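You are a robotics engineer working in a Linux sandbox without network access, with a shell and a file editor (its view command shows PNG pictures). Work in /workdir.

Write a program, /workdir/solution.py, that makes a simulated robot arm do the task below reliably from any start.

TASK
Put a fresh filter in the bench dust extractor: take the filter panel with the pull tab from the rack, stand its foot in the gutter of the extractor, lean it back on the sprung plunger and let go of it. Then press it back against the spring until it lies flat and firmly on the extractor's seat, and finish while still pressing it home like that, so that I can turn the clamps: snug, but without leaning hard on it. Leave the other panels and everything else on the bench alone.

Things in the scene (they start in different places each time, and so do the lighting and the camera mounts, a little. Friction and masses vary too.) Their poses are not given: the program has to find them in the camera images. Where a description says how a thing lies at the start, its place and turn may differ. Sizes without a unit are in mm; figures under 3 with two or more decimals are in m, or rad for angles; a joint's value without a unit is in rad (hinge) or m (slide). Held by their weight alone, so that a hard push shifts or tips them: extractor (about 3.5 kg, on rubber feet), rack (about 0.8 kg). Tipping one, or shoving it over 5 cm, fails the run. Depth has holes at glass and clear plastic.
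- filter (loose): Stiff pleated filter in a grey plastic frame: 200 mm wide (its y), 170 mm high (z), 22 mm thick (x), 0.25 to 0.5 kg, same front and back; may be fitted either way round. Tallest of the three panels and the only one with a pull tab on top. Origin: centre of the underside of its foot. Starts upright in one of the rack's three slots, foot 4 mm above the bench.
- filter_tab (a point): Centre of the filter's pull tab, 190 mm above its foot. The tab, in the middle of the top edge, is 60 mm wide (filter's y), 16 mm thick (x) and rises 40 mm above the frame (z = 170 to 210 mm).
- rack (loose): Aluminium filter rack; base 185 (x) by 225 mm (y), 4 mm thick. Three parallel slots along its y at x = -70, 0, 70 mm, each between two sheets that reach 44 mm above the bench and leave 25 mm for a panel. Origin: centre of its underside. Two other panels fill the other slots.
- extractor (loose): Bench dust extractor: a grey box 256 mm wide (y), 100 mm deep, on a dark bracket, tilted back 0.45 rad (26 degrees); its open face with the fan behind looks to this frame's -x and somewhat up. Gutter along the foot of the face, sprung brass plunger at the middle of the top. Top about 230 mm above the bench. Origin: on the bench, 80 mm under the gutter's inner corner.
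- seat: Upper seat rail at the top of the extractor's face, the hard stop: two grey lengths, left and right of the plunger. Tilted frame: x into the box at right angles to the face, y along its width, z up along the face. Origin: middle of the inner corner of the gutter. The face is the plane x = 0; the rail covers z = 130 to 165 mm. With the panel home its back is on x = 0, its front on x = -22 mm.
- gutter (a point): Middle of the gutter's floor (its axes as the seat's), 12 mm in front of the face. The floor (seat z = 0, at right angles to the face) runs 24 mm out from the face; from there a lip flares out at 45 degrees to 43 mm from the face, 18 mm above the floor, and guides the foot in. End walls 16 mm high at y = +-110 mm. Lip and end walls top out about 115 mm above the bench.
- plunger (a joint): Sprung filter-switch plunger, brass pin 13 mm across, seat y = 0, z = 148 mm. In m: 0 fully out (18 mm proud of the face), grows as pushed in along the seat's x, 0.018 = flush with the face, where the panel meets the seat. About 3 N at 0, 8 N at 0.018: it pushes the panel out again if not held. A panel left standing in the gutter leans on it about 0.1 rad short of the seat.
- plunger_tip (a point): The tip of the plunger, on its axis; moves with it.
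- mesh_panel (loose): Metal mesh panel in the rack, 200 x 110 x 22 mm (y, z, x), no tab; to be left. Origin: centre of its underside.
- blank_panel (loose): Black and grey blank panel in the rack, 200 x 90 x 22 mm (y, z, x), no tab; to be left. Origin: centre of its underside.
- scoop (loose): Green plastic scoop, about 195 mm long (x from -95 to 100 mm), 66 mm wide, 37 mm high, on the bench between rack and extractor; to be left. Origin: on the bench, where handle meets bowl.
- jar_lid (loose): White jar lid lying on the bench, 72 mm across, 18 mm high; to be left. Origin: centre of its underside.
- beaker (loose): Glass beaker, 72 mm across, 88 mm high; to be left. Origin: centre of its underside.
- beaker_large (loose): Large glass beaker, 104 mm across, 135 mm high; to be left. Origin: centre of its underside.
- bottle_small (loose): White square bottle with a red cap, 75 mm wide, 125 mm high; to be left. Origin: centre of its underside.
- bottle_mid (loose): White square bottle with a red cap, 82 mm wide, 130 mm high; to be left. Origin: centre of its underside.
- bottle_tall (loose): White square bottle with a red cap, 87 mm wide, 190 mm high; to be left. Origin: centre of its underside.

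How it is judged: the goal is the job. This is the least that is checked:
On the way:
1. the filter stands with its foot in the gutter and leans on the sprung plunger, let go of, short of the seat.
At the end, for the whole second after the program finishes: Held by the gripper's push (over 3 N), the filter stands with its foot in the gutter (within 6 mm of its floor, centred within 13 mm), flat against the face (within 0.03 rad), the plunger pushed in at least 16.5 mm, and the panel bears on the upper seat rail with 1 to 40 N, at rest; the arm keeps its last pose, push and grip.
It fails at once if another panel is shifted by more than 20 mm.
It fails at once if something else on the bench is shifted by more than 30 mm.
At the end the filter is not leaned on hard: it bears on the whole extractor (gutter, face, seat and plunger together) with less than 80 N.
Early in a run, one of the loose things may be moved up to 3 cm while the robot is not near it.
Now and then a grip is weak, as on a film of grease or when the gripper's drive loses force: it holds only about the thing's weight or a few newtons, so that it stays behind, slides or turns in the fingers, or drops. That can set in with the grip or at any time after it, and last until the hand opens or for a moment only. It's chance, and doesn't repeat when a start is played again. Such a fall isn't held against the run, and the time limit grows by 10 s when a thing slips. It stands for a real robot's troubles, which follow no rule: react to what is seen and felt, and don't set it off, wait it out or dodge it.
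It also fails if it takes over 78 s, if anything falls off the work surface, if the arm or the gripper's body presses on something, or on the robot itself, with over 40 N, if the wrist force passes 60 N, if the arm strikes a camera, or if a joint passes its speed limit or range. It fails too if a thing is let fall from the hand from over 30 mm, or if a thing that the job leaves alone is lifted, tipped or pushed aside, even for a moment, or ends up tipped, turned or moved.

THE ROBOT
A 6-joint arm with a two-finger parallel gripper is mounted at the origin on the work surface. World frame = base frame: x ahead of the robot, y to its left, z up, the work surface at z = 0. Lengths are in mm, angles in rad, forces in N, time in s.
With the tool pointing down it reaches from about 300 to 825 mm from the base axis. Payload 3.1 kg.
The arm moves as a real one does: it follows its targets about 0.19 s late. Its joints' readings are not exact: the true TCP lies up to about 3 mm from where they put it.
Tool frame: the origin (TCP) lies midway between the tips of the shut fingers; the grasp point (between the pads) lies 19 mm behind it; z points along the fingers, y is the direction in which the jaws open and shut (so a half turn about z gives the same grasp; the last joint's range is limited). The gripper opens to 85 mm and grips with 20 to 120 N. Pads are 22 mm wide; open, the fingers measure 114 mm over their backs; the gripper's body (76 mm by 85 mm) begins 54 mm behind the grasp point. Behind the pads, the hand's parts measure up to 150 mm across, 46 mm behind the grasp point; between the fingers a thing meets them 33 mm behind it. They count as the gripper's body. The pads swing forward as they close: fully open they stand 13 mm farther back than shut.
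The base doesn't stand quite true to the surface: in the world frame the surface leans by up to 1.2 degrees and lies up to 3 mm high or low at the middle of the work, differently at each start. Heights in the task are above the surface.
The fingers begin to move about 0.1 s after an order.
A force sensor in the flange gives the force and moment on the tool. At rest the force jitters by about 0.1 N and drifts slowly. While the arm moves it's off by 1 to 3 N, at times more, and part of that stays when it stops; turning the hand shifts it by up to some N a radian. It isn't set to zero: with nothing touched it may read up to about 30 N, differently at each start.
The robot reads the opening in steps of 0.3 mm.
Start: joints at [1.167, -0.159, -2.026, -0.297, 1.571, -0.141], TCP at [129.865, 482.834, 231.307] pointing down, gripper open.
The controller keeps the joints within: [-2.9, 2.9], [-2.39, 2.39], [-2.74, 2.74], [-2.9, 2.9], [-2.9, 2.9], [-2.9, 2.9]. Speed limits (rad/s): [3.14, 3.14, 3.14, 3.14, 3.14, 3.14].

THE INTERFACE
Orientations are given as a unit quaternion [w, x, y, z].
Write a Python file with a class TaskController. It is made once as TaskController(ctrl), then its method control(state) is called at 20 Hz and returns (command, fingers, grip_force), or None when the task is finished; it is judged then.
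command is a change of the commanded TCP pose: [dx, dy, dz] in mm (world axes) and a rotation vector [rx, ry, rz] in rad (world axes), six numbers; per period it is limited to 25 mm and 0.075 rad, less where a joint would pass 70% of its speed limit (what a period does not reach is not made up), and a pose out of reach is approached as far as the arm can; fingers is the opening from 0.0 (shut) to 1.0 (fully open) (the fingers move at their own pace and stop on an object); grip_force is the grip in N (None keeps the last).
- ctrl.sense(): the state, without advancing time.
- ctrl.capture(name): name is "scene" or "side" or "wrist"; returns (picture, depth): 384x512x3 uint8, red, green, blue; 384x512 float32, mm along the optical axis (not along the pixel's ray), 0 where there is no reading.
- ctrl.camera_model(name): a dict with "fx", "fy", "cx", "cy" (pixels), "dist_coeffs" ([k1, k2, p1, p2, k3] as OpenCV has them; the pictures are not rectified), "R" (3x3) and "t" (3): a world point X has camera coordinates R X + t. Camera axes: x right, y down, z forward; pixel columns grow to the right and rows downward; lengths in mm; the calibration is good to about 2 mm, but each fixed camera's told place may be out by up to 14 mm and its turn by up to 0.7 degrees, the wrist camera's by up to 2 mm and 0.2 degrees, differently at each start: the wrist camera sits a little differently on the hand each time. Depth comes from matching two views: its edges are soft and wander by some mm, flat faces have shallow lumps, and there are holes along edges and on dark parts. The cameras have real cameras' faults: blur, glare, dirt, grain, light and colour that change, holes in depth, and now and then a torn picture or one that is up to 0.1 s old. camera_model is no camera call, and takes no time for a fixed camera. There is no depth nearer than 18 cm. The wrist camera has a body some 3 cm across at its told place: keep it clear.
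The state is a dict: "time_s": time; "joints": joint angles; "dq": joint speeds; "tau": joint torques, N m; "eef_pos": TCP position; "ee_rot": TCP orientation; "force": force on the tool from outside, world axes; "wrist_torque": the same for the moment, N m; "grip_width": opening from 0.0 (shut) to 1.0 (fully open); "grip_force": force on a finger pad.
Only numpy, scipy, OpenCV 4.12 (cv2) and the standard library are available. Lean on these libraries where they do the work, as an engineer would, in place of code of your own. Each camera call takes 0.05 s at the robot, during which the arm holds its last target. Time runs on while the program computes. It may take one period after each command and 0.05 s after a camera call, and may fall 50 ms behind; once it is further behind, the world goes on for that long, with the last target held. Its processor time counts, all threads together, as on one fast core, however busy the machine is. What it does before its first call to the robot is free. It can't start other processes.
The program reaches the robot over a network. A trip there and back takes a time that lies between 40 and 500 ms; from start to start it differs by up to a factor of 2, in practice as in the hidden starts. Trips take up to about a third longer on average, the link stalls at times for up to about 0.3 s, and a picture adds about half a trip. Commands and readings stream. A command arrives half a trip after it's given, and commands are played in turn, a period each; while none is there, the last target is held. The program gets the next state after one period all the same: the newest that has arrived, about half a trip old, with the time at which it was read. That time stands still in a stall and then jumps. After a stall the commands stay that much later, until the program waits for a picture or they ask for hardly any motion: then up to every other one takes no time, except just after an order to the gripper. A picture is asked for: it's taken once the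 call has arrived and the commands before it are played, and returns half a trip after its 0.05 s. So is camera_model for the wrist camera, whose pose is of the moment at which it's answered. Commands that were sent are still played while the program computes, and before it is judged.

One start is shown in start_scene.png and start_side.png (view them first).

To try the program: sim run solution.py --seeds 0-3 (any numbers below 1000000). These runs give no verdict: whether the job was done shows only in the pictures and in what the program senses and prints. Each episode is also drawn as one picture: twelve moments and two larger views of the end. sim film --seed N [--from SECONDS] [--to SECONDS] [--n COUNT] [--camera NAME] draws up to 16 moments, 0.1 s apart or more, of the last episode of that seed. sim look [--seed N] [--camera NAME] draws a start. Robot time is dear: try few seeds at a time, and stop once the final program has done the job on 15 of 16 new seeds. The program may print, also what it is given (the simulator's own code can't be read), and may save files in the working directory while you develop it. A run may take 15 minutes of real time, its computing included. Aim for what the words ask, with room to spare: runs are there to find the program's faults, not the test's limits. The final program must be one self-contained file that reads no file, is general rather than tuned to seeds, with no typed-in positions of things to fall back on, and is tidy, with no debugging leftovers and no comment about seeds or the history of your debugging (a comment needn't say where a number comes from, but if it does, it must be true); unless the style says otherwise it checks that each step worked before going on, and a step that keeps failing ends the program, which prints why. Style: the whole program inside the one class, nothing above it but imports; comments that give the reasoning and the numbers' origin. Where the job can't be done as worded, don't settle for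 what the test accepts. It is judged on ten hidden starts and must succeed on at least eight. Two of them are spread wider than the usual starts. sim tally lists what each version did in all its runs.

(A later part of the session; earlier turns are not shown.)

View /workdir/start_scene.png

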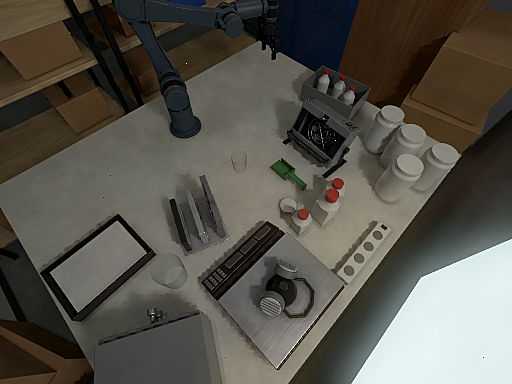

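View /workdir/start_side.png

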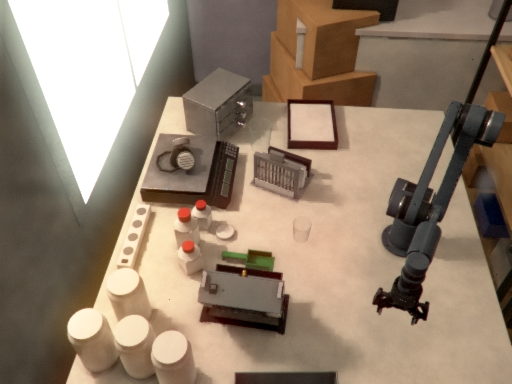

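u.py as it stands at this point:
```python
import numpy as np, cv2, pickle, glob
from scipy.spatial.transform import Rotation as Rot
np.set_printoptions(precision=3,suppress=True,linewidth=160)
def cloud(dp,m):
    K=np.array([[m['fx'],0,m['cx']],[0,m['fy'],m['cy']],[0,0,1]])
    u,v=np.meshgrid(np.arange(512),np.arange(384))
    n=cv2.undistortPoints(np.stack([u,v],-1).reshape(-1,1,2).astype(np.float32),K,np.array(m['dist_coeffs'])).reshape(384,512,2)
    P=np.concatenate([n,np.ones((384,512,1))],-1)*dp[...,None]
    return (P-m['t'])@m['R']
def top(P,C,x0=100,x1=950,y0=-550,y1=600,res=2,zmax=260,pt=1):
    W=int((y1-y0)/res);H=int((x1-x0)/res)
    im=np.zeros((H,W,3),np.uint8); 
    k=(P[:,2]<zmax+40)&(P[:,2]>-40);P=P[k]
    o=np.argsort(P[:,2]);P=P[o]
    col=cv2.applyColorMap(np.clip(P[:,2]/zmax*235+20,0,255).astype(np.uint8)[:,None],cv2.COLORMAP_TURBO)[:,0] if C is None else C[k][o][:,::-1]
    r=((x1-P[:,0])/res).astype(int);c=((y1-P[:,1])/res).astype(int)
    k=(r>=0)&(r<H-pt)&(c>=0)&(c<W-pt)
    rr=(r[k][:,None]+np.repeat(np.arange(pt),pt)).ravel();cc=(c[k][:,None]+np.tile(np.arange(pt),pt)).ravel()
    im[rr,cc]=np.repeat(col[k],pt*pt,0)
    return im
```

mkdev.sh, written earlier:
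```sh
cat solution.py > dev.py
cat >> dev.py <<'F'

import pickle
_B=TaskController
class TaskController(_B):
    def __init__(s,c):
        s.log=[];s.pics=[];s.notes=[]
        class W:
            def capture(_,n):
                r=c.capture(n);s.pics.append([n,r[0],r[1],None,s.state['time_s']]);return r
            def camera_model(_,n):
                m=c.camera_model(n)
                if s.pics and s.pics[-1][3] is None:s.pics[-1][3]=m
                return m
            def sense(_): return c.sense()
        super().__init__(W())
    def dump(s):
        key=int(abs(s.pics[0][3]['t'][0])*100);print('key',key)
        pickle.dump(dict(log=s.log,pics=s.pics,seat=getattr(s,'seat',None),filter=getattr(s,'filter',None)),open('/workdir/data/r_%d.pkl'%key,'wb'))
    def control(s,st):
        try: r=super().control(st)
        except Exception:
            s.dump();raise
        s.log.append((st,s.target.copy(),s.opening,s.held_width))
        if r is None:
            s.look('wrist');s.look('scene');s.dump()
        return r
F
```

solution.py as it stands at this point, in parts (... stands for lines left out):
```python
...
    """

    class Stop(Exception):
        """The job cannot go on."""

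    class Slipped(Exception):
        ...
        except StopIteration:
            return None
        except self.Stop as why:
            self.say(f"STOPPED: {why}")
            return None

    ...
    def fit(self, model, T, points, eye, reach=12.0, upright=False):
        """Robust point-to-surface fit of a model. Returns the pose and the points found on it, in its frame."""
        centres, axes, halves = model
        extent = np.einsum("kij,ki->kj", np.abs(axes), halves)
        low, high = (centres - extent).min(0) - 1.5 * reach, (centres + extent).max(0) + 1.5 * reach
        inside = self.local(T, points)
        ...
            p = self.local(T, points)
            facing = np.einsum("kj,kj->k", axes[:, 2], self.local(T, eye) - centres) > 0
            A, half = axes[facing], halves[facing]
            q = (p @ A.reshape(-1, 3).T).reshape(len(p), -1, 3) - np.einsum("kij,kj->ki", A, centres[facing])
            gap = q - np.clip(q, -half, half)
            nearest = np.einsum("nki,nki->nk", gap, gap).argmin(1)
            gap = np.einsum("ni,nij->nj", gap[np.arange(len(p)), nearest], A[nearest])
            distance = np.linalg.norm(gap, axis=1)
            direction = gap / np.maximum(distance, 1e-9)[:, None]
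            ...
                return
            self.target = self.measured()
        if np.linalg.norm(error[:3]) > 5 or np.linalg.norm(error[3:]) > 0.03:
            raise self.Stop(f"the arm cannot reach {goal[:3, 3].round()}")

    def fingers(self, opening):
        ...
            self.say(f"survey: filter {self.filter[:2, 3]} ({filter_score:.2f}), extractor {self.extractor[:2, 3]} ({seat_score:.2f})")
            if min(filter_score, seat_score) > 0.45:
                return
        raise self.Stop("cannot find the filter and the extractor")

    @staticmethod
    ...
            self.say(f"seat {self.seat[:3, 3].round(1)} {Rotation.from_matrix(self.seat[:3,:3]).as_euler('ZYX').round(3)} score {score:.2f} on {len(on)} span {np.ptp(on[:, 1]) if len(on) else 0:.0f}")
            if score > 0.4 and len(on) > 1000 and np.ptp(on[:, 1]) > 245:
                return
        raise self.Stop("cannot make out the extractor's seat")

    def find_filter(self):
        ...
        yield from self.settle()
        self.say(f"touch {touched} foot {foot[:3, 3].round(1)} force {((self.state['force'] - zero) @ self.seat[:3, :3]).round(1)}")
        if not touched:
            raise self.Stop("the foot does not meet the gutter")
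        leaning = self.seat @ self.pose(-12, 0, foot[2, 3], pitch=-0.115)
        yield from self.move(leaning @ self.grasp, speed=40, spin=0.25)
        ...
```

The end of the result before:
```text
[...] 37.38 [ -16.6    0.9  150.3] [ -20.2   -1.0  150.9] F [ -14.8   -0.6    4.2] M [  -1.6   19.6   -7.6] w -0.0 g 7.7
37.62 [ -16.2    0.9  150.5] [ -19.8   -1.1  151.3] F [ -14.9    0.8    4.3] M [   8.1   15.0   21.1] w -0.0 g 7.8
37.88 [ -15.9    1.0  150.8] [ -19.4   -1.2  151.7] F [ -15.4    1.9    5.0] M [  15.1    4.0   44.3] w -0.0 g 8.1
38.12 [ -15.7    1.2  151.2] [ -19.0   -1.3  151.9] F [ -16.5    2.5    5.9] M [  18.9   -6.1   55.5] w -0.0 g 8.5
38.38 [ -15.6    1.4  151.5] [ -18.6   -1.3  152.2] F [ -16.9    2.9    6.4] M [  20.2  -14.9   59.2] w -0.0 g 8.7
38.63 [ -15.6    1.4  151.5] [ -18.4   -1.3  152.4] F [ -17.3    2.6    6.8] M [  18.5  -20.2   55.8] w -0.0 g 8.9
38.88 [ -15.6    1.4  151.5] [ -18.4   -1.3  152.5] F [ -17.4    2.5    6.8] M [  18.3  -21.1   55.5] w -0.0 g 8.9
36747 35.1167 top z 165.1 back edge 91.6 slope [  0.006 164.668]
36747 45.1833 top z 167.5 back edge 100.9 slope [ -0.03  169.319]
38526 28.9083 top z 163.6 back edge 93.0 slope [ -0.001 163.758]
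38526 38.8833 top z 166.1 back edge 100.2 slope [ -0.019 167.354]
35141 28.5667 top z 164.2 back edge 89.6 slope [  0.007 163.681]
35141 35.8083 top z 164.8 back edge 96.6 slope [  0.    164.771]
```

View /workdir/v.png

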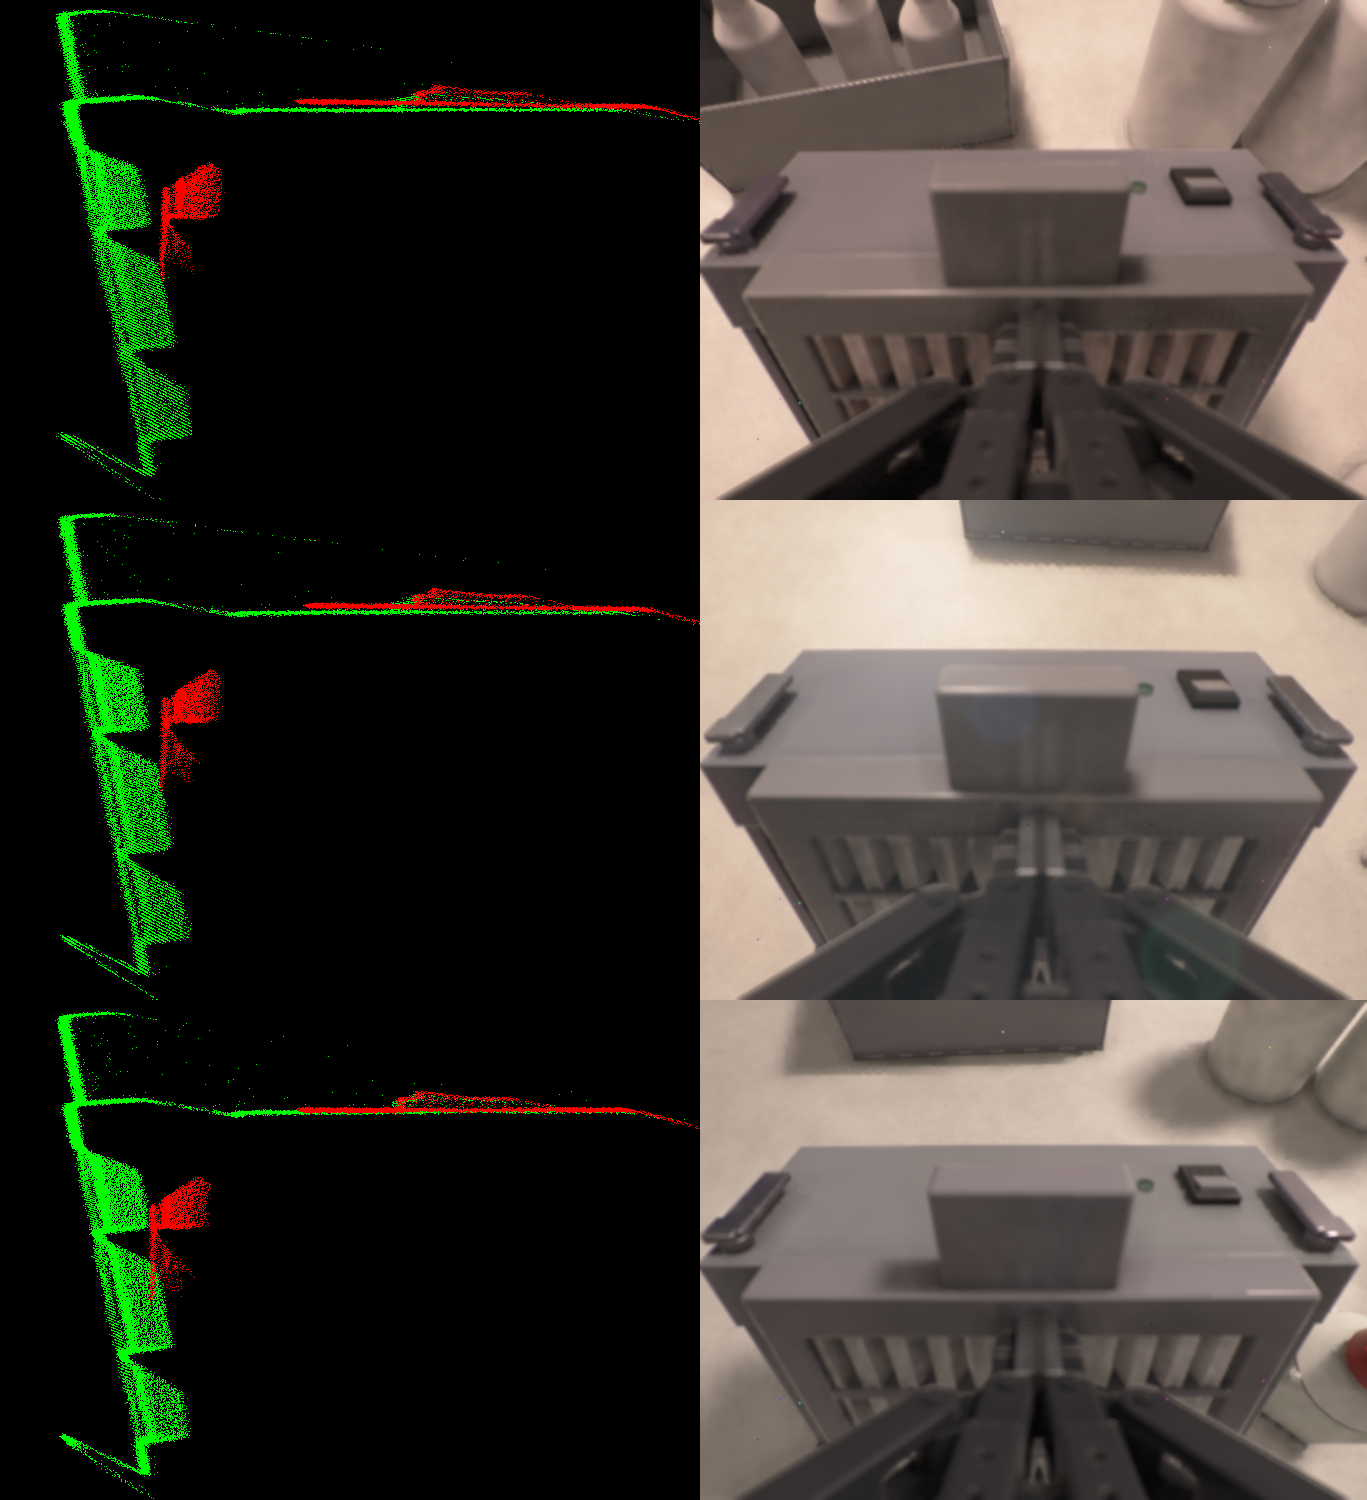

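```bash
cd /workdir; cat > solution.py <<'E'
import cv2
import numpy as np
from scipy import ndimage
from scipy.spatial import cKDTree
from scipy.spatial.transform import Rotation


class TaskController:
    """Takes the filter from the rack, stands it in the extractor's gutter, lets go and presses it home.

    The fixed cameras only say where to look; every pose that the hand relies on comes from fitting a
    surface model to the wrist camera's depth. The job is one generator that yields a command per period.
    Poses are 4x4 matrices in mm and rad. Sizes are the task's unless a comment says otherwise.
    """

    class Stop(Exception):
        """The job cannot go on."""

    class Slipped(Exception):
        """The filter is not in the fingers."""

    PERIOD = 0.05
    STROKE = 85.0
    TILT = 0.45           # the extractor's face, back from upright
    LEAN = 0.115          # short of the seat when the panel rests on the plunger (measured)
    CLEAR = 330.0         # TCP height for travel: about 100 mm above the extractor, the tallest thing in the way
    TRIES = 3

    # Height maps cover the bench in front of the robot.
    CELL = 6.0
    MAP_CORNER = np.array([150.0, -690.0])
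    MAP_SHAPE = (120, 230)

    # Measured: the spring gives way to 6.5 N at the top bar, and the extractor starts to rock onto its rear
    # feet when the push into the face exceeds the drag down the face by about 11 N. So the fingers push with
    # 14.5 N, which leaves 7 to 8 N on the rail, and drag down with 0.45 of that, which keeps the excess at 8 N.
    PUSH = 14.5
    DRAG = 0.45
    EXCESS = 8.5

    def __init__(self, ctrl):
        self.ctrl = ctrl
        self.state = None
        self.target = None          # the commanded TCP pose
        self.opening = self.STROKE
        self.grip = 60.0
        self.held_width = None      # the opening while the filter is held
        self.grasp = None           # the TCP in the filter's frame
        self.filter = None
        self.extractor = None       # on the bench, level
        self.seat = None
        self.heights = None         # the bench as it was at the start
        self.surroundings = []      # wrist-camera points of the extractor and the rack
        self.rays = {}
        self.seat_model = self.make_seat_model()
        self.filter_model = self.make_filter_model()
        self.script = self.job()

    def control(self, state):
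        self.state = state
        try:
            return next(self.script)
        except StopIteration:
            return None
        except self.Stop as why:
            self.say(f"STOPPED: {why}")
            return None

    def say(self, text):
        print(f"[{self.state['time_s']:4.1f} s] {text}")

    # ------------------------------------------------------------------------------------------- the job

    def job(self):
        self.target = self.measured()
        self.survey()
        # The first reading is some mm off the commanded pose; ending this move on the readings removes that.
        yield from self.go(self.shifted(self.target, [0, 0, self.CLEAR - self.target[2, 3]]))
        yield from self.find_seat()
        if not (yield from self.find_standing_filter()):
            raise self.Stop("cannot make out the filter in the rack")
        for _ in range(self.TRIES + 1):
            if (yield from self.fit_filter()):
                break
        else:
            raise self.Stop("the filter does not get to stand in the gutter")
        for _ in range(self.TRIES):
            if (yield from self.press()):
                return
            yield from self.move(self.target @ self.pose(z=-50), speed=60)
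            if not (yield from self.inspect()):
                raise self.Stop("the filter has left its place in the gutter")
        raise self.Stop("the filter does not go home on the seat")

    def fit_filter(self):
        """One try at standing the filter in the gutter. If it fails, self.filter is where the filter is now."""
        try:
            yield from self.pick()
            yield from self.carry()
            yield from self.stand()
        except self.Slipped:
            self.say("the filter has slipped")
        last = self.measured() @ np.linalg.inv(self.grasp)
        yield from self.let_go()
        if np.linalg.norm(last[:2, 3] - self.seat[:2, 3]) < 60:
            if (yield from self.inspect()):
                return True
        elif np.linalg.norm(last[:2, 3] - self.filter[:2, 3]) < 30 and self.filter[2, 2] > 0.99:
            if (yield from self.find_standing_filter(tries=1)):
                return False
        yield from self.find_fallen_filter(last)
        return self.stands_in_gutter()

    def pick(self):
        self.grasp, across = self.choose_grasp()
        # Held by its narrow sides, the tab has only the pads' friction against turning, so it gets full force.
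        self.opening, self.grip = (50.0, 60.0) if across == 16 else (self.STROKE, 120.0)
        goal = self.filter @ self.grasp
        above = goal @ self.pose(z=-55)
        if self.filter[2, 2] < 0.99:
            yield from self.move(self.shifted(above, [0, 0, max(self.CLEAR - 30 - above[2, 3], 0)]))
        yield from self.move(above)
        yield from self.go(goal, speed=120)
        yield from self.fingers(0.0)
        if abs(self.width() - across) > 5:
            raise self.Slipped
        self.held_width = self.width()
        self.say(f"holding the tab, opening {self.held_width:.1f} mm")

    def carry(self):
        start = self.filter
        if start[2, 2] < np.cos(0.55):
            start = yield from self.swing_upright()
        # The halt is 55 mm short of the gutter, which is clear even if the extractor has been moved by 30 mm.
        halt = self.shifted(self.over_gutter(0), -55 * self.extractor[:3, 0])
        height, bow = self.plan_carry(start, halt)
        start = start @ self.pose(z=max(height - start[2, 3], 50) / start[2, 2])
        halt[2, 3] = height
        yield from self.move(start @ self.grasp, speed=250)
        yield from self.move(halt @ self.grasp, speed=350, bow=bow)
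        if self.grasp[2, 2] < -0.99:     # with any other grasp the panel hides the extractor
            yield from self.settle()
            self.recheck_seat(halt)
        foot = self.over_gutter(0)
        yield from self.move(self.over_gutter((height - foot[2, 3]) / foot[2, 2]) @ self.grasp, speed=150)

    def swing_upright(self):
        """Raises a fallen filter about its foot, so that what it lies on keeps bearing its weight."""
        axis = np.cross(self.filter[:3, 2], [0, 0, 1])
        turn = axis / np.linalg.norm(axis) * np.arccos(self.filter[2, 2])
        for u in self.ramp(3.0):
            upright = self.advanced(self.filter, np.r_[0, 0, 3 * u, turn * u])
            yield from self.step(upright @ self.grasp)
        return upright

    def over_gutter(self, height):
        """The filter's pose with its foot this far up the straight line along which it goes into the gutter.

        At 0.2 rad short of the seat the back clears the plunger by 14 mm and the ledge of the lower rail by
        6 mm. The line is the filter's own axis, so it is just as good for a filter that has slid down.
        """
        return self.seat @ self.pose(-13, 0, 2.2, pitch=-0.2) @ self.pose(z=height)

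    def stand(self):
        # 35 mm is as far as the tab can slide down and still be held.
        yield from self.go(self.over_gutter(36) @ self.grasp, speed=100)
        zero = yield from self.mean_force()
        down = -self.over_gutter(0)[:3, 2]
        # The soft arm (about 3 N/mm, measured) takes up the travel between touching and feeling it.
        for height in np.r_[np.arange(35, 10, -1.1), np.arange(10, -14, -0.4)]:
            if (zero - self.state["force"]) @ down > 4:
                break
            yield from self.step(self.over_gutter(height) @ self.grasp)
        else:
            raise self.Stop("the foot does not meet the gutter")
        early = self.local(self.over_gutter(0) @ self.grasp, self.state["eef_pos"])[None] @ self.grasp[:3, :3].T
        early = early[0, 2]
        self.say(f"foot down, {early:.1f} mm before the expected place")
        self.grasp = self.pose(z=early) @ self.grasp
        yield from self.move(self.seat @ self.pose(-12, 0, 2.5, pitch=-self.LEAN) @ self.grasp, speed=40, spin=0.25)
        yield from self.settle()

    def let_go(self):
        """Opens the hand, draws it straight back and brings it upright at travel height."""
        self.held_width = None
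        yield from self.fingers(min(max(self.width(), 15) + 35, self.STROKE))
        yield from self.move(self.target @ self.pose(z=-50), speed=200)
        self.opening = self.STROKE
        if self.target[2, 3] < self.CLEAR - 40:
            yield from self.move(self.shifted(self.target, [0, 0, self.CLEAR - 20 - self.target[2, 3]]))
        if self.target[2, 2] > -0.9:
            yield from self.move(self.overhead(self.target[:2, 3], max(self.CLEAR, self.target[2, 3])))

    def inspect(self):
        """Looks at the panel from the front and says whether it stands in the gutter, leaning on the plunger."""
        yield from self.go(self.extractor @ self.hand(-95, 0, 295, tilt=0.75), tolerance=10)
        for _ in range(2):
            points, eye = self.look("wrist")
            self.filter, on = self.fit(self.filter_model, self.seat @ self.pose(-12, 0, 1, pitch=-self.LEAN), points, eye)
            if self.is_whole_filter(on) and self.stands_in_gutter():
                return True
        return False

    def stands_in_gutter(self):
        x, y, z, roll, pitch, yaw = self.difference(np.eye(4), np.linalg.inv(self.seat) @ self.filter)
        self.say(f"in the seat's frame the foot is at ({x:.1f}, {y:.1f}, {z:.1f}) mm, {-pitch:.3f} rad short of the seat")
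        return (abs(x + 12) < 6 and abs(y) < 13 and abs(z - 1) < 5
                and abs(roll) < 0.03 and abs(yaw) < 0.04 and abs(pitch + self.LEAN) < 0.06)

    def press(self):
        """Pushes with the shut fingertips on the top bar of the frame, in front of the plunger."""
        axes = self.seat[:3, :3]
        bar = self.local(self.seat, self.filter[:3, 3])[2] + 160
        # The hand comes from above, so the upper edge of the tips touches, 11 mm from the TCP.
        home = self.seat @ self.pose(-22, 0, bar) @ self.hand(0, 0, 0, tilt=0.75 + self.TILT) @ self.pose(x=-11)
        self.opening, self.grip = 0.0, 60.0
        yield from self.go(self.shifted(home, -26 * axes[:, 0]), speed=150)     # 8 mm before the leaning panel
        zero = yield from self.mean_force()
        offset = np.array([-26.0, 0, 0])
        stamp, steady, stop = None, 0, None
        for _ in range(int(16 / self.PERIOD)):
            push = (zero - self.state["force"]) @ axes
            depth = (self.state["eef_pos"] - home[:3, 3]) @ axes[:, 0]
            # With too little friction for the drag the push is lighter, so that the extractor stays on its feet.
            wanted = np.array([np.clip(self.EXCESS - push[2], 11, self.PUSH), 0, -self.DRAG * push[0]])
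            if stop is None and push[0] > 9.5:      # more than the spring can give
                stop = depth
            if self.state["time_s"] != stamp:       # no advance on a stale reading
                stamp = self.state["time_s"]
                # Gains in mm/s per N, low enough for 0.4 s of delay against the arm's stiffness.
                gains = [0.75 if depth < -6 else 0.5, 0.15, 0.3] if push[0] > 2 else [0.75, 0, 0]
                offset = np.clip(offset + (wanted - push) * gains * self.PERIOD, [-26, -6, -9], [20, 6, 6])
                steady = steady + 1 if abs(wanted[0] - push[0]) < 1 else 0
            if steady >= 14:
                break
            yield from self.step(self.shifted(home, axes @ offset))
        yield from self.settle()
        push = (zero - (yield from self.mean_force())) @ axes
        depth = (self.state["eef_pos"] - home[:3, 3]) @ axes[:, 0]
        give = np.inf if stop is None else depth - stop
        self.say(f"pushing with {push[0]:.1f} N and {-push[2]:.1f} N downward, at {depth:.1f} mm; the stop gave {give:.1f} mm")
        # Home is a hard stop at the seat's depth; the spring alone would give 3.6 mm for each N.
        seated = 10 < push[0] < 20 and -2 < depth < 9 and give < 3
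        self.say("the filter is pressed home" if seated else "the filter is not home")
        return seated

    # ------------------------------------------------------------------------------------------ planning

    def plan_carry(self, start, end):
        """The lowest height for the foot, and the bow of the path towards the robot that allows it."""
        cells = np.argwhere(self.heights > 100)
        spots = np.c_[self.MAP_CORNER + (cells + 0.5) * self.CELL, self.heights[tuple(cells.T)]]
        box = self.local(self.extractor, spots)
        spots = spots[(box[:, 0] < -10) | (np.abs(box[:, 1]) > 165)]
        middle = (start[:3, 3] + end[:3, 3]) * [0.5, 0.5, 0]
        radius = np.linalg.norm(middle)
        plans = []
        for detour in np.linspace(0, np.clip(radius - 420, 0, 120), 4):
            bow = -detour * middle / radius
            top = 115.0     # the gutter's lip and the other panels
            for u in np.linspace(0, 1, 15):
                T = self.shifted(self.advanced(start, u * self.difference(start, end)), bow * 4 * u * (1 - u))
                near = self.local(self.pose(*T[:2, 3], yaw=self.heading(T)), spots)
                # 45 mm to spare, for the fixed cameras' error and for a thing that has been moved.
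                top = near[(np.abs(near[:, 0]) < 56) & (np.abs(near[:, 1]) < 145), 2].max(initial=top)
            plans.append((top + detour / 6, top + 38, bow))     # 38 mm clears even a filter that has slid down
        return min(plans, key=lambda plan: plan[0])[1:]

    def choose_grasp(self):
        """The TCP in the filter's frame, and the size of the tab between the pads."""
        if self.filter[2, 2] > np.cos(0.7):
            # Pads flat on the tab's faces, which squares the panel to the hand; tips 4 mm above the frame.
            grasps = [self.hand(0, 0, 174, turn=turn) for turn in (-np.pi / 2, np.pi / 2)]
            return min(grasps, key=lambda grasp: abs(self.wrist(self.filter @ grasp)[2])), 16
        # A lying filter is taken across the tab's width, at a slant that works both here and at the gutter.
        # At that opening the tips stand about 5 mm behind the TCP.
        others = cKDTree(np.vstack(self.surroundings))
        options = []
        for slant in np.r_[0.7:1.31:0.15, -1.3:-0.69:0.15]:
            for turn in (0, np.pi):
                grasp = self.hand(0, 0, 186, tilt=slant, turn=turn) @ self.pose(z=7)
                here, there = self.filter @ grasp, self.over_gutter(0) @ grasp
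                steepness = min(-here[2, 2], -there[2, 2] + 0.3)
                spins = np.array([self.wrist(T)[2] for T in (here, there)])
                if (steepness > 0.6 and np.abs(spins).max() < 2.7 and np.ptp(spins) < 2.7
                        and self.is_clear(here, others) and self.is_clear(here @ self.pose(z=-55), others)):
                    options.append((steepness - 0.02 * abs(spins[0]), grasp))
        if not options:
            raise self.Stop("the filter has fallen where the hand cannot get at its tab")
        return max(options, key=lambda option: option[0])[1], 60

    def wrist(self, T):
        """The two ends of the link that carries the wrist, and the last joint's angle, for a TCP pose.

        The lengths were fitted to the arm's joint and pose readings.
        """
        centre = T[:3, 3] - 232.5 * T[:3, 2]
        base = np.arctan2(centre[1], centre[0]) - np.arcsin(70.3 / max(np.hypot(*centre[:2]), 70.3))
        link = np.cross(T[:3, 2], [-np.sin(base), np.cos(base), 0])
        link /= np.linalg.norm(link)
        return centre, centre - 207.7 * link, np.arctan2(T[:3, 0] @ np.cross(T[:3, 2], link), T[:3, 0] @ link)

    def is_clear(self, T, others):
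        """Whether the open hand, its camera and the wrist, taken as spheres, keep off the given points."""
        spheres = [(0, side * y, z, r) for side in (-1, 1) for y, z, r in ((50, -25, 9), (50, -42, 13), (55, -70, 22))]
        spheres = np.array(spheres + [(0, 0, -100, 48), (0, 0, -145, 48), (0, 0, -190, 52), (82, 0, -144, 32)])
        link = np.linspace(*self.wrist(T)[:2], 5)
        centres = np.vstack([spheres[:, :3] @ T[:3, :3].T + T[:3, 3], link])
        radii = np.r_[spheres[:, 3], [65] * len(link)]
        hits = others.query_ball_point(centres, radii, return_length=True)
        return link[:, 2].min() > 80 and hits.max() < 8      # a few points are depth noise

    def overhead(self, place, height):
        """The hand pointing down over a place, with the camera outward and the last joint mid-range."""
        return self.hand(*place, height, turn=np.arctan2(place[1], place[0]))

    # ------------------------------------------------------------------------------------ finding things

    def survey(self):
        """Rough places of the filter and the extractor, and the heights on the bench, from the fixed cameras."""
        for _ in range(self.TRIES):
            clouds = [self.look(name)[0] for name in ("scene", "side")]
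            maps = [self.height_map(points, self.bench_frame(points)) for points in clouds]
            maps = [np.where(m < -90, cv2.dilate(m, np.ones((2, 2), np.uint8)), m) for m in maps]
            filter_score, self.filter = max((self.match_filter(m, np.arange(0, np.pi, 0.13)) for m in maps),
                                            key=lambda result: result[0])
            seat_score, self.extractor = max((self.match_extractor(m, np.arange(0, 2 * np.pi, 0.2)) for m in maps),
                                             key=lambda result: result[0])
            if min(filter_score, seat_score) > 0.45:
                break
        else:
            raise self.Stop("cannot find the filter and the extractor")
        # The median drops stray pixels at depth edges. The filter is no obstacle to itself.
        self.heights = np.maximum(*(cv2.medianBlur(m, 5) for m in maps))
        cells = np.indices(self.MAP_SHAPE).reshape(2, -1).T
        own = self.local(self.filter, np.c_[self.MAP_CORNER + (cells + 0.5) * self.CELL, np.zeros(len(cells))])
        own = ((np.abs(own[:, 0]) < 55) & (np.abs(own[:, 1]) < 135)).reshape(self.MAP_SHAPE)
        self.heights[own] = np.minimum(self.heights[own], 115)

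    def find_seat(self):
        for _ in range(self.TRIES):
            yield from self.go(self.extractor @ self.hand(-65, 0, self.CLEAR, tilt=0.4), tolerance=20)
            points, eye = self.look("wrist")
            bench = self.bench_frame(points)
            yaws = self.heading(self.extractor) + np.linspace(-0.3, 0.3, 7)
            score, rough = self.match_extractor(self.height_map(points, bench), yaws)
            if score < 0.4:
                continue
            self.set_seat(*self.fit(self.seat_model, bench @ rough @ self.pose(z=80, pitch=self.TILT), points, eye)[:1])
            on = self.fit(self.seat_model, self.seat, points, eye, reach=4)[1]
            # Both ends must be in view, as they fix the place sideways.
            if len(on) > 1000 and np.ptp(on[:, 1]) > 245 and abs(self.seat[2, 2] - np.cos(self.TILT)) < 0.025:
                self.surroundings = [points[::4]]
                self.say(f"seat at {self.seat[:3, 3].round()}, heading {self.heading(self.seat):.2f}")
                return
        raise self.Stop("cannot make out the extractor's seat")

    def set_seat(self, seat):
        self.seat = seat
        self.extractor = self.pose(*seat[:2, 3], yaw=self.heading(seat))

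    def recheck_seat(self, held):
        """Follows the extractor if it has been moved while the arm was at the rack."""
        points, eye = self.look("wrist")
        points = points[(np.abs(self.local(held, points)[:, 0]) > 20) & (points[:, 2] > 60)]
        seat, on = self.fit(self.seat_model, self.seat, points, eye, reach=45)
        moved = np.linalg.norm(self.difference(self.seat, seat)[:3])
        # This view misses the gutter, so the first one stands unless they differ by more than two views do.
        if len(on) > 1200 and 6 < moved < 50 and abs(seat[2, 2] - self.seat[2, 2]) < 0.01:
            self.say(f"the extractor has been moved by {moved:.0f} mm")
            self.set_seat(seat)

    def find_standing_filter(self, tries=TRIES):
        for _ in range(tries):
            self.filter = self.facing_seat(self.filter)
            # From here the whole top edge is in view, above the fingers and beyond the least range of the depth.
            view = self.filter @ self.choose_grasp()[0] @ self.pose(x=-8, z=-145)
            yield from self.go(view, tolerance=20)
            points, eye = self.look("wrist")
            bench = self.bench_frame(points)
            yaws = self.heading(self.filter) + np.linspace(-0.3, 0.3, 13)
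            score, rough = self.match_filter(self.height_map(points, bench), yaws)
            if score < 0.5:
                continue
            top = self.local(bench, points)[:, 2] > 150
            self.filter, on = self.fit(self.filter_model, bench @ rough @ self.pose(z=4), points[top], eye, upright=True)
            level = abs(self.local(bench, self.filter[:3, 3])[2] - 3) < 8
            if level and len(on) > 1500 and np.ptp(on[:, 1]) > 185 and (on[:, 2] > 205).sum() > 100:
                self.surroundings.append(points[~top][::4])
                self.say(f"filter at {self.filter[:3, 3].round()}, heading {self.heading(self.filter):.2f}")
                return True
        return False

    def find_fallen_filter(self, last):
        """Finds the filter in any pose: first from high over where it was lost, then from over what is found."""
        place, height, centred = last[:2, 3], 420.0, False
        for _ in range(self.TRIES + 1):
            place = place * np.clip(np.linalg.norm(place), 380, 680) / np.linalg.norm(place)
            yield from self.go(self.overhead(place, height), tolerance=20)
            points, eye = self.look("wrist")
            bench = self.bench_frame(points)
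            raised = points[self.local(bench, points)[:, 2] > 8]
            guesses = [self.filter, self.seat @ self.pose(-12, 0, 10, pitch=-self.LEAN)] + self.guess_fallen(raised, bench)
            fits = [self.fit(self.filter_model, guess, raised, eye, reach=20) for guess in guesses]
            fits = [(len(np.unique(on // 8, axis=0)), T) for T, on in fits if self.is_whole_filter(on)]
            if not fits:
                place = place - 60 * self.extractor[:2, 0]
                continue
            self.filter = self.facing_seat(max(fits, key=lambda result: result[0])[1])
            if centred:
                own = np.abs(self.local(self.filter, points) - [0, 0, 105]) < [17, 108, 113]
                self.surroundings = self.surroundings[:2] + [points[~own.all(1)][::4]]
                self.say(f"filter found at {self.filter[:3, 3].round()}, {np.arccos(self.filter[2, 2]):.2f} rad from upright")
                return
            middle = (self.filter @ [0, 0, 120, 1])[:3]
            place, height, centred = middle[:2], max(self.CLEAR, middle[2] + 190), True
        raise self.Stop("cannot find the filter after it slipped")

    def guess_fallen(self, points, bench):
        """Four poses, one for each side that the tab may be on, of the largest slab that is new on the bench."""
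        before = cv2.dilate(self.heights, np.ones((5, 5), np.uint8))
        box = self.local(self.seat, points)
        points = points[(box[:, 0] < -6) | (np.abs(box[:, 1]) > 140)]
        level = self.local(bench, points)
        cells = np.clip((level[:, :2] - self.MAP_CORNER) // self.CELL, 0, np.subtract(self.MAP_SHAPE, 1)).astype(int)
        new = points[level[:, 2] > before[tuple(cells.T)] + 8]
        new = new[self.largest_patch(new[:, :2], 3)]
        if len(new) < 300:
            return []
        for _ in range(3):      # the slab's plane, grown over all the points that join it
            centre = new.mean(0)
            axes = np.linalg.eigh(np.cov(new.T))[1][:, ::-1]
            flat = (points - centre) @ axes
            near = (np.abs(flat[:, 2]) < 10) & (np.linalg.norm(flat, axis=1) < 220)
            new = points[near][self.largest_patch(flat[near, :2], 13)]      # 13 cells: too wide for the tab
            if len(new) < 300:
                return []
        middle, _, angle = cv2.minAreaRect(((new - centre) @ axes[:, :2]).astype(np.float32))
        out = axes[:, 2] * np.sign(axes[2, 2])
        guesses = []
        for turn in np.radians(angle) + np.arange(4) * np.pi / 2:
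            up = axes[:, :2] @ [np.cos(turn), np.sin(turn)]
            T = np.eye(4)
            T[:3] = np.c_[out, np.cross(up, out), up, centre + axes[:, :2] @ middle - 85 * up - 6 * out]
            guesses.append(T)
        return guesses

    def largest_patch(self, flat, least):
        """Which of the 2-D points make up the largest solid patch that is `least` cells wide throughout."""
        if not len(flat):
            return np.zeros(0, bool)
        cells = tuple(((flat - flat.min(0)) // self.CELL + 2).astype(int).T)
        image = np.zeros(np.max(cells, axis=1) + 3, bool)
        image[cells] = True
        image = ndimage.binary_fill_holes(ndimage.binary_closing(image))
        labels = ndimage.label(ndimage.binary_opening(image, cv2.getStructuringElement(cv2.MORPH_ELLIPSE, (least, least))))[0]
        return labels[cells] == 1 + np.bincount(labels.ravel(), minlength=2)[1:].argmax()

    @staticmethod
    def is_whole_filter(on):
        """Whether the points on the model show the tab and the frame's top bar and both its sides."""
        y, z = on[:, 1], on[:, 2]
        parts = (z > 180, (z > 150) & (z < 173), (y < -80) & (z < 150), (y > 80) & (z < 150))
        return len(on) > 450 and min(part.sum() for part in parts) > 30

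    def facing_seat(self, T):
        """The filter is the same front and back: of its two frames, the one that needs less turning."""
        return T if T[:3, 1] @ self.seat[:3, 1] >= 0 else T @ self.pose(yaw=np.pi)

    # -------------------------------------------------------------------------------------------- vision

    def look(self, name):
        """The world points of one depth picture, and the camera's place."""
        depth = self.ctrl.capture(name)[1]
        camera = self.ctrl.camera_model(name)
        if name not in self.rays:
            K = np.array([[camera["fx"], 0, camera["cx"]], [0, camera["fy"], camera["cy"]], [0, 0, 1]])
            pixels = np.indices(depth.shape, np.float32)[::-1].reshape(2, -1).T
            flat = cv2.undistortPoints(pixels[:, None].copy(), K, np.asarray(camera["dist_coeffs"]))[:, 0]
            self.rays[name] = np.c_[flat, np.ones(len(flat))]
        depth = depth.ravel()
        seen = depth > 0
        R, t = np.asarray(camera["R"]), np.asarray(camera["t"])
        return (self.rays[name][seen] * depth[seen, None] - t) @ R, -t @ R

    def bench_frame(self, points):
        """The world frame, tipped and raised to lie in the bench's surface as this picture shows it."""
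        near = points[(np.abs(points - [500, 0, 0]) < [350, 600, 50]).all(1)][::7]
        if len(near) < 200:
            return np.eye(4)
        A = np.c_[near[:, :2], np.ones(len(near))]
        plane = np.array([0, 0, np.median(near[:, 2])])
        for tolerance in (25, 12, 6, 4):
            on = np.abs(A @ plane - near[:, 2]) < tolerance
            plane = np.linalg.lstsq(A[on], near[on, 2], rcond=None)[0]
        return self.advanced(np.eye(4), np.array([0, 0, plane[2], plane[1], -plane[0], 0]))

    def height_map(self, points, bench):
        """The greatest height in each cell, -99 where nothing is seen. What is above 280 mm is the robot."""
        points = self.local(bench, points)
        cells = ((points[:, :2] - self.MAP_CORNER) // self.CELL).astype(int)
        keep = (cells >= 0).all(1) & (cells < self.MAP_SHAPE).all(1) & (points[:, 2] < 280)
        heights = np.full(self.MAP_SHAPE, -99, np.float32)
        np.maximum.at(heights, tuple(cells[keep].T), points[keep, 2].astype(np.float32))
        return heights

    def match(self, heights, parts, yaws):
        """The best score (1 at most) and pose of a template. A part is (range of heights, weight, region)."""
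        gx, gy = (np.indices((61, 61)) - 30) * self.CELL
        layers = [((heights > low) & (heights < high)).astype(np.float32) for (low, high), _, _ in parts]
        best = (-np.inf, None)
        for yaw in yaws:
            x = gx * np.cos(yaw) + gy * np.sin(yaw)
            y = np.abs(gy * np.cos(yaw) - gx * np.sin(yaw))
            score = 0
            for layer, (_, weight, region) in zip(layers, parts):
                kernel = region(x, y).astype(np.float32)
                score = score + weight * cv2.filter2D(layer, -1, kernel / kernel.sum(), borderType=cv2.BORDER_CONSTANT)
            cell = np.unravel_index(score.argmax(), score.shape)
            if score[cell] > best[0]:
                best = (score[cell], self.pose(*(self.MAP_CORNER + np.add(cell, 0.5) * self.CELL), yaw=yaw))
        return best

    def match_extractor(self, heights, yaws):
        # The two halves of the sloping top, the gutter, and nothing tall over the gutter or beside the box.
        return self.match(heights, [
            ((205, 245), 0.4, lambda x, y: (x > 70) & (x < 110) & (y < 125)),
            ((175, 218), 0.4, lambda x, y: (x > 110) & (x < 155) & (y < 125)),
            ((85, 135), 0.2, lambda x, y: (x > -40) & (x < 0) & (y < 110)),
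            ((165, 280), -1.0, lambda x, y: ((abs(x + 5) < 35) & (y < 130)) | ((abs(x - 110) < 50) & (abs(y - 152) < 12))),
        ], yaws)

    def match_filter(self, heights, yaws):
        # The top edge, the tab, and nothing as tall around them.
        return self.match(heights, [
            ((140, 225), 0.8, lambda x, y: (abs(x) < 11) & (y < 100)),
            ((182, 225), 0.2, lambda x, y: (abs(x) < 8) & (y < 30)),
            ((135, 280), -1.5, lambda x, y: ((abs(abs(x) - 40) < 15) & (y < 120)) | ((abs(x) < 25) & (abs(y - 121) < 9))),
        ], yaws)

    def fit(self, model, T, points, eye, reach=12.0, upright=False):
        """Point-to-surface ICP with Tukey weights whose reach shrinks down to the depth's noise.

        Returns the pose, and those of up to 2500 nearby points that lie on the model, in its frame.
        """
        centres, axes, halves = model
        extent = np.einsum("kij,ki->kj", np.abs(axes), halves) + 1.5 * reach
        p = self.local(T, points)
        points = points[((p > (centres - extent).min(0)) & (p < (centres + extent).max(0))).all(1)]
        if len(points) < 200:
            return T, points[:0]
        points = points[np.linspace(0, len(points) - 1, min(len(points), 2500)).astype(int)]
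        free = [0, 1, 2, 5] if upright else list(range(6))
        lever = 100.0       # puts turns and shifts on one scale
        for scale in np.r_[np.geomspace(reach, 3.5, 14), [3.5] * 6]:
            p = self.local(T, points)
            facing = np.einsum("kj,kj->k", axes[:, 2], self.local(T, eye) - centres) > 0
            A, half = axes[facing], halves[facing]
            q = (p @ A.reshape(-1, 3).T).reshape(len(p), -1, 3) - np.einsum("kij,kj->ki", A, centres[facing])
            gap = q - np.clip(q, -half, half)
            nearest = np.einsum("nki,nki->nk", gap, gap).argmin(1)
            gap = np.einsum("ni,nij->nj", gap[np.arange(len(p)), nearest], A[nearest])
            distance = np.linalg.norm(gap, axis=1)
            direction = gap / np.maximum(distance, 1e-9)[:, None]
            weight = np.clip(1 - (distance / scale) ** 2, 0, 1) ** 2
            J = np.c_[direction, np.cross(p, direction) / lever][:, free]
            change = np.zeros(6)
            change[free] = np.linalg.solve((J.T * weight) @ J + np.eye(len(free)), J.T @ (weight * distance))
            T = T @ self.advanced(np.eye(4), np.r_[change[:3], change[3:] / lever])
        return T, p[distance < 2.5]

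    @staticmethod
    def rectangles(faces):
        """Centres, axes and half sizes of rectangles given as (outward normal, corner, opposite corner)."""
        normals, a, b = np.array(faces, float).transpose(1, 0, 2)
        normals /= np.linalg.norm(normals, axis=1, keepdims=True)
        along = np.where(normals[:, 1:2] != 0, [1, 0, 0], [0, 1, 0])
        axes = np.stack([along, np.cross(normals, along), normals], axis=1)
        return (a + b) / 2, axes, np.abs(np.einsum("kij,kj->ki", axes, b - a)) * [0.5, 0.5, 0]

    def make_seat_model(self):
        # Measured in the wrist camera's depth: the 20 mm lower rail, the 28 mm gap round the plunger
        # and the side strips, which lie 4 mm behind the face.
        front, up = (-1, 0, 0), (0, 0, 1)
        faces = [(up, (6, -128, 165), (100, 128, 165)),
                 (front, (0, -128, 0), (0, 128, 20)), (up, (0, -128, 20), (5, 128, 20)),
                 (up, (-24, -110, 0), (0, 110, 0)), ((18, 0, 19), (-43, -110, 18), (-24, 110, 0))]
        for s in (-1, 1):
            faces += [(front, (0, 14 * s, 130), (0, 128 * s, 165)), (up, (0, 14 * s, 165), (6, 128 * s, 165)),
                      (front, (4, 91 * s, 20), (4, 128 * s, 130)),
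                      ((0, -s, 0), (-30, 110 * s, 0), (0, 110 * s, 16)),
                      ((0, s, 0), (0, 128 * s, 0), (100, 128 * s, 165))]
        return self.rectangles(faces)

    def make_filter_model(self):
        # The tab and the frame, whose bars measure 15 mm. The pleats lie deeper and are left out.
        up = (0, 0, 1)
        faces = [(up, (-8, -30, 210), (8, 30, 210)), ((0, 0, -1), (-11, -100, 0), (11, 100, 0))]
        for s in (-1, 1):
            out, side, x = (s, 0, 0), (0, s, 0), 11 * s
            faces += [(out, (8 * s, -30, 170), (8 * s, 30, 210)), (side, (-8, 30 * s, 170), (8, 30 * s, 210)),
                      (up, (-11, 30 * s, 170), (11, 100 * s, 170)), (side, (-11, 100 * s, 0), (11, 100 * s, 170)),
                      (out, (x, -100, 155), (x, 100, 170)), (out, (x, -100, 0), (x, 100, 15)),
                      (out, (x, -100, 15), (x, -85, 155)), (out, (x, 85, 15), (x, 100, 155))]
        return self.rectangles(faces)

    # -------------------------------------------------------------------------------------------- motion

    def step(self, goal=None):
        """One period. Every command goes through here, so a lost filter is noticed wherever it happens."""
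        change = np.zeros(6) if goal is None else self.difference(self.target, goal)
        self.target = self.advanced(self.target, change)
        yield change, self.opening / self.STROKE, self.grip
        if self.held_width is not None and self.width() < self.held_width - 6:
            self.held_width = None
            raise self.Slipped

    def ramp(self, duration):
        """Fractions of the way, one per period, that start and end at rest."""
        u = np.linspace(0, 1, int(duration / self.PERIOD) + 3)[1:]
        return u * u * (3 - 2 * u)

    def move(self, goal, speed=400.0, spin=1.2, bow=np.zeros(3)):
        """Moves with these top speeds and at most 1.2 m/s^2, which adds little to the load on the grip."""
        start = self.target
        change = self.difference(start, goal)
        distance = np.linalg.norm(change[:3]) + 2 * np.linalg.norm(bow)
        duration = max(1.5 * distance / speed, 1.5 * np.linalg.norm(change[3:]) / spin, np.sqrt(6 * distance / 1200))
        for u in self.ramp(duration):
            yield from self.step(self.shifted(self.advanced(start, change * u), bow * 4 * u * (1 - u)))

    def go(self, goal, tolerance=2.5, **pace):
        """A free move that ends at rest, with the arm's readings within the tolerance (mm) of the goal."""
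        for _ in range(self.TRIES):
            yield from self.move(goal, **pace)
            yield from self.settle()
            error = self.difference(self.measured(), goal)
            miss = max(np.linalg.norm(error[:3]), 250 * np.linalg.norm(error[3:]))
            if miss < tolerance:
                return
            self.target = self.measured()
        if miss > 2.5 * tolerance:
            raise self.Stop(f"the arm cannot reach {goal[:3, 3].round()}")

    def wait_for_rest(self, reading, least):
        """Waits until the commands under way are played and the reading (mm) has stood still for 0.12 s."""
        yield from self.step()
        self.ctrl.camera_model("wrist")     # is answered only once the earlier commands are played
        history = {}
        for count in range(50):
            yield from self.step()
            now = self.state["time_s"]
            history[now] = reading()
            earlier = [t for t in history if t <= now - 0.12]
            if count >= least and earlier and np.linalg.norm(history[now] - history[max(earlier)]) < 0.3:
                return

    def settle(self):
        yield from self.wait_for_rest(lambda: np.r_[self.state["eef_pos"], 200 * np.asarray(self.state["joints"])], 3)

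    def fingers(self, opening):
        self.opening = opening
        yield from self.wait_for_rest(self.width, 6)

    def mean_force(self):
        total = np.zeros(3)
        for _ in range(4):
            yield from self.step()
            total += self.state["force"]
        return total / 4

    def measured(self):
        T = np.eye(4)
        T[:3, :3] = Rotation.from_quat(np.roll(self.state["ee_rot"], -1)).as_matrix()
        T[:3, 3] = self.state["eef_pos"]
        return T

    def width(self):
        return self.state["grip_width"] * self.STROKE

    # --------------------------------------------------------------------------------------------- poses

    @staticmethod
    def pose(x=0.0, y=0.0, z=0.0, pitch=0.0, yaw=0.0):
        T = np.eye(4)
        T[:3, :3] = Rotation.from_euler("ZY", [yaw, pitch]).as_matrix()
        T[:3, 3] = x, y, z
        return T

    def hand(self, x, y, z, tilt=0.0, turn=0.0):
        """The tool pointing down, its fingers tilted towards +x. With no turn the camera is on the +x side."""
        return self.pose(x, y, z, -tilt) @ self.pose(yaw=turn) @ np.diag([1.0, -1.0, -1.0, 1.0])

    @staticmethod
    def heading(T):
        """The yaw of a frame whose y is about level."""
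        return np.arctan2(-T[0, 1], T[1, 1])

    @staticmethod
    def local(T, points):
        return (points - T[:3, 3]) @ T[:3, :3]

    @staticmethod
    def difference(A, B):
        """The shift and rotation vector, in world axes, that take A to B."""
        return np.r_[B[:3, 3] - A[:3, 3], Rotation.from_matrix(B[:3, :3] @ A[:3, :3].T).as_rotvec()]

    @staticmethod
    def advanced(T, change):
        T = T.copy()
        T[:3, :3] = Rotation.from_rotvec(change[3:]).as_matrix() @ T[:3, :3]
        T[:3, 3] += change[:3]
        return T

    def shifted(self, T, offset):
        return self.advanced(T, np.r_[offset, 0, 0, 0])
E
python3 - <<'E'
s=open('/workdir/solution.py').read()
s=s.replace('''        early = self.local(self.over_gutter(0) @ self.grasp, self.state["eef_pos"])[None] @ self.grasp[:3, :3].T
        early = early[0, 2]
''','''        early = self.local(self.over_gutter(0), self.state["eef_pos"])[2] - self.grasp[2, 3]
''')
s=s.replace('''            self.set_seat(*self.fit(self.seat_model, bench @ rough @ self.pose(z=80, pitch=self.TILT), points, eye)[:1])
            on = self.fit(self.seat_model, self.seat, points, eye, reach=4)[1]
''','''            seat, on = self.fit(self.seat_model, bench @ rough @ self.pose(z=80, pitch=self.TILT), points, eye)
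            self.set_seat(seat)
''')
open('/workdir/solution.py','w').write(s)
E
cat > w.py <<'E'
from u import *
from solution import TaskController as TC
c=TC(None);d=pickle.load(open('data/r_36747.pkl','rb'))
for st,*_ in d['log'][::90]:
    c.state=st;a,b,q=c.wrist(c.measured());print(a,b,round(q,3),st['joints'][5].round(3))
E
python3 w.py; sh mkdev.sh; sim run dev.py --seeds 5,9,10,11
```

```text
[129.281 482.268 458.535] [ 47.8   291.241 461.488] -0.141 -0.141
[371.457 277.758 551.753] [190.054 181.021 522.187] -0.835 -0.835
[ 472.733 -287.132  547.451] [ 310.357 -157.62   547.018] -0.559 -0.559
[ 486.205 -294.747  410.303] [ 323.27  -165.942  411.105] -0.517 -0.517
[ 499.699 -176.891  561.337] [314.851 -82.24  557.948] -0.324 -0.324
[564.26  383.236 528.049] [382.935 285.733 555.507] 0.631 0.631
[567.561 404.626 482.632] [390.304 303.531 521.354] 0.667 0.667
[515.42  115.039 502.944] [312.471  97.526 462.397] -0.944 -0.944
[535.883 151.816 412.687] [337.474 121.928 359.023] -1.197 -1.197
[537.86  175.843 404.439] [343.809 138.237 340.649] -1.129 -1.129
seed 5: ran (50.83 s, 0.47 s of it while the program computed)
  peaks (forces smoothed over 0.04 s; joint_speed as a share of its limit): {'wrist_N': 14.85, 'joint_speed': 0.41}
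  printed:
    [ 7.2 s] seat at [555. 293.  89.], heading 1.45
    [11.0 s] filter at [ 488. -292.    2.], heading 1.41
    [14.2 s] holding the tab, opening 15.1 mm
    [24.2 s] foot down, -1.5 mm before the expected place
    [30.1 s] in the seat's frame the foot is at (-12.0, -0.2, 1.3) mm, 0.116 rad short of the seat
    [48.9 s] pushing with 12.6 N and 5.3 N downward, at 1.0 mm; the stop gave 0.2 mm
    [48.9 s] the filter is pressed home
    key 36747
seed 9: ran (42.06 s, 0.54 s of it while the program computed)
  peaks (forces smoothed over 0.04 s; joint_speed as a share of its limit): {'wrist_N': 22.25, 'joint_speed': 0.5}
  printed:
    [ 6.5 s] seat at [445. 132.  85.], heading 1.74
    [10.2 s] filter at [458. -75.   9.], heading 1.54
    [13.7 s] holding the tab, opening 15.1 mm
    [22.3 s] foot down, -0.3 mm before the expected place
    [28.3 s] in the seat's frame the foot is at (-12.0, -2.2, -0.2) mm, 0.112 rad short of the seat
    [40.0 s] pushing with 14.0 N and 4.6 N downward, at 3.3 mm; the stop gave 0.3 mm
    [40.0 s] the filter is pressed home
    key 38526
seed 10: ran (39.5 s, 0.46 s of it while the program computed)
  peaks (forces smoothed over 0.04 s; joint_speed as a share of its limit): {'wrist_N': 14.56, 'joint_speed': 0.45}
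  printed:
    [ 6.6 s] seat at [544. 119.  87.], heading 1.37
    [ 9.2 s] filter at [ 494. -187.    9.], heading 1.93
    [12.5 s] holding the tab, opening 15.1 mm
    [21.3 s] foot down, 0.2 mm before the expected place
    [27.2 s] in the seat's frame the foot is at (-12.5, -0.3, 0.0) mm, 0.109 rad short of the seat
    [37.5 s] pushing with 13.8 N and 5.4 N downward, at 2.8 mm; the stop gave 0.2 mm
    [37.5 s] the filter is pressed home
    key 40825
seed 11: ran (46.5 s, 0.63 s of it while the program computed)
  peaks (forces smoothed over 0.04 s; joint_speed as a share of its limit): {'wrist_N': 15.48, 'joint_speed': 0.43}
  printed:
    [ 6.5 s] seat at [527. 224.  78.], heading 1.29
    [ 9.9 s] filter at [ 453. -248.    4.], heading 1.08
    [13.1 s] holding the tab, opening 15.1 mm
    [23.1 s] foot down, 1.1 mm before the expected place
    [28.9 s] in the seat's frame the foot is at (-10.6, -4.1, 0.7) mm, 0.119 rad short of the seat
    [44.6 s] pushing with 11.2 N and 3.2 N downward, at 3.3 mm; the stop gave 0.1 mm
    [44.6 s] the filter is pressed home
    key 32103
seed 5 drawn, picture: /workdir/pics/film_20_5.png
seed 9 drawn, picture: /workdir/pics/film_20_9.png
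seed 10 drawn, picture: /workdir/pics/film_20_10.png
seed 11 drawn, picture: /workdir/pics/film_20_11.png
4 run
```

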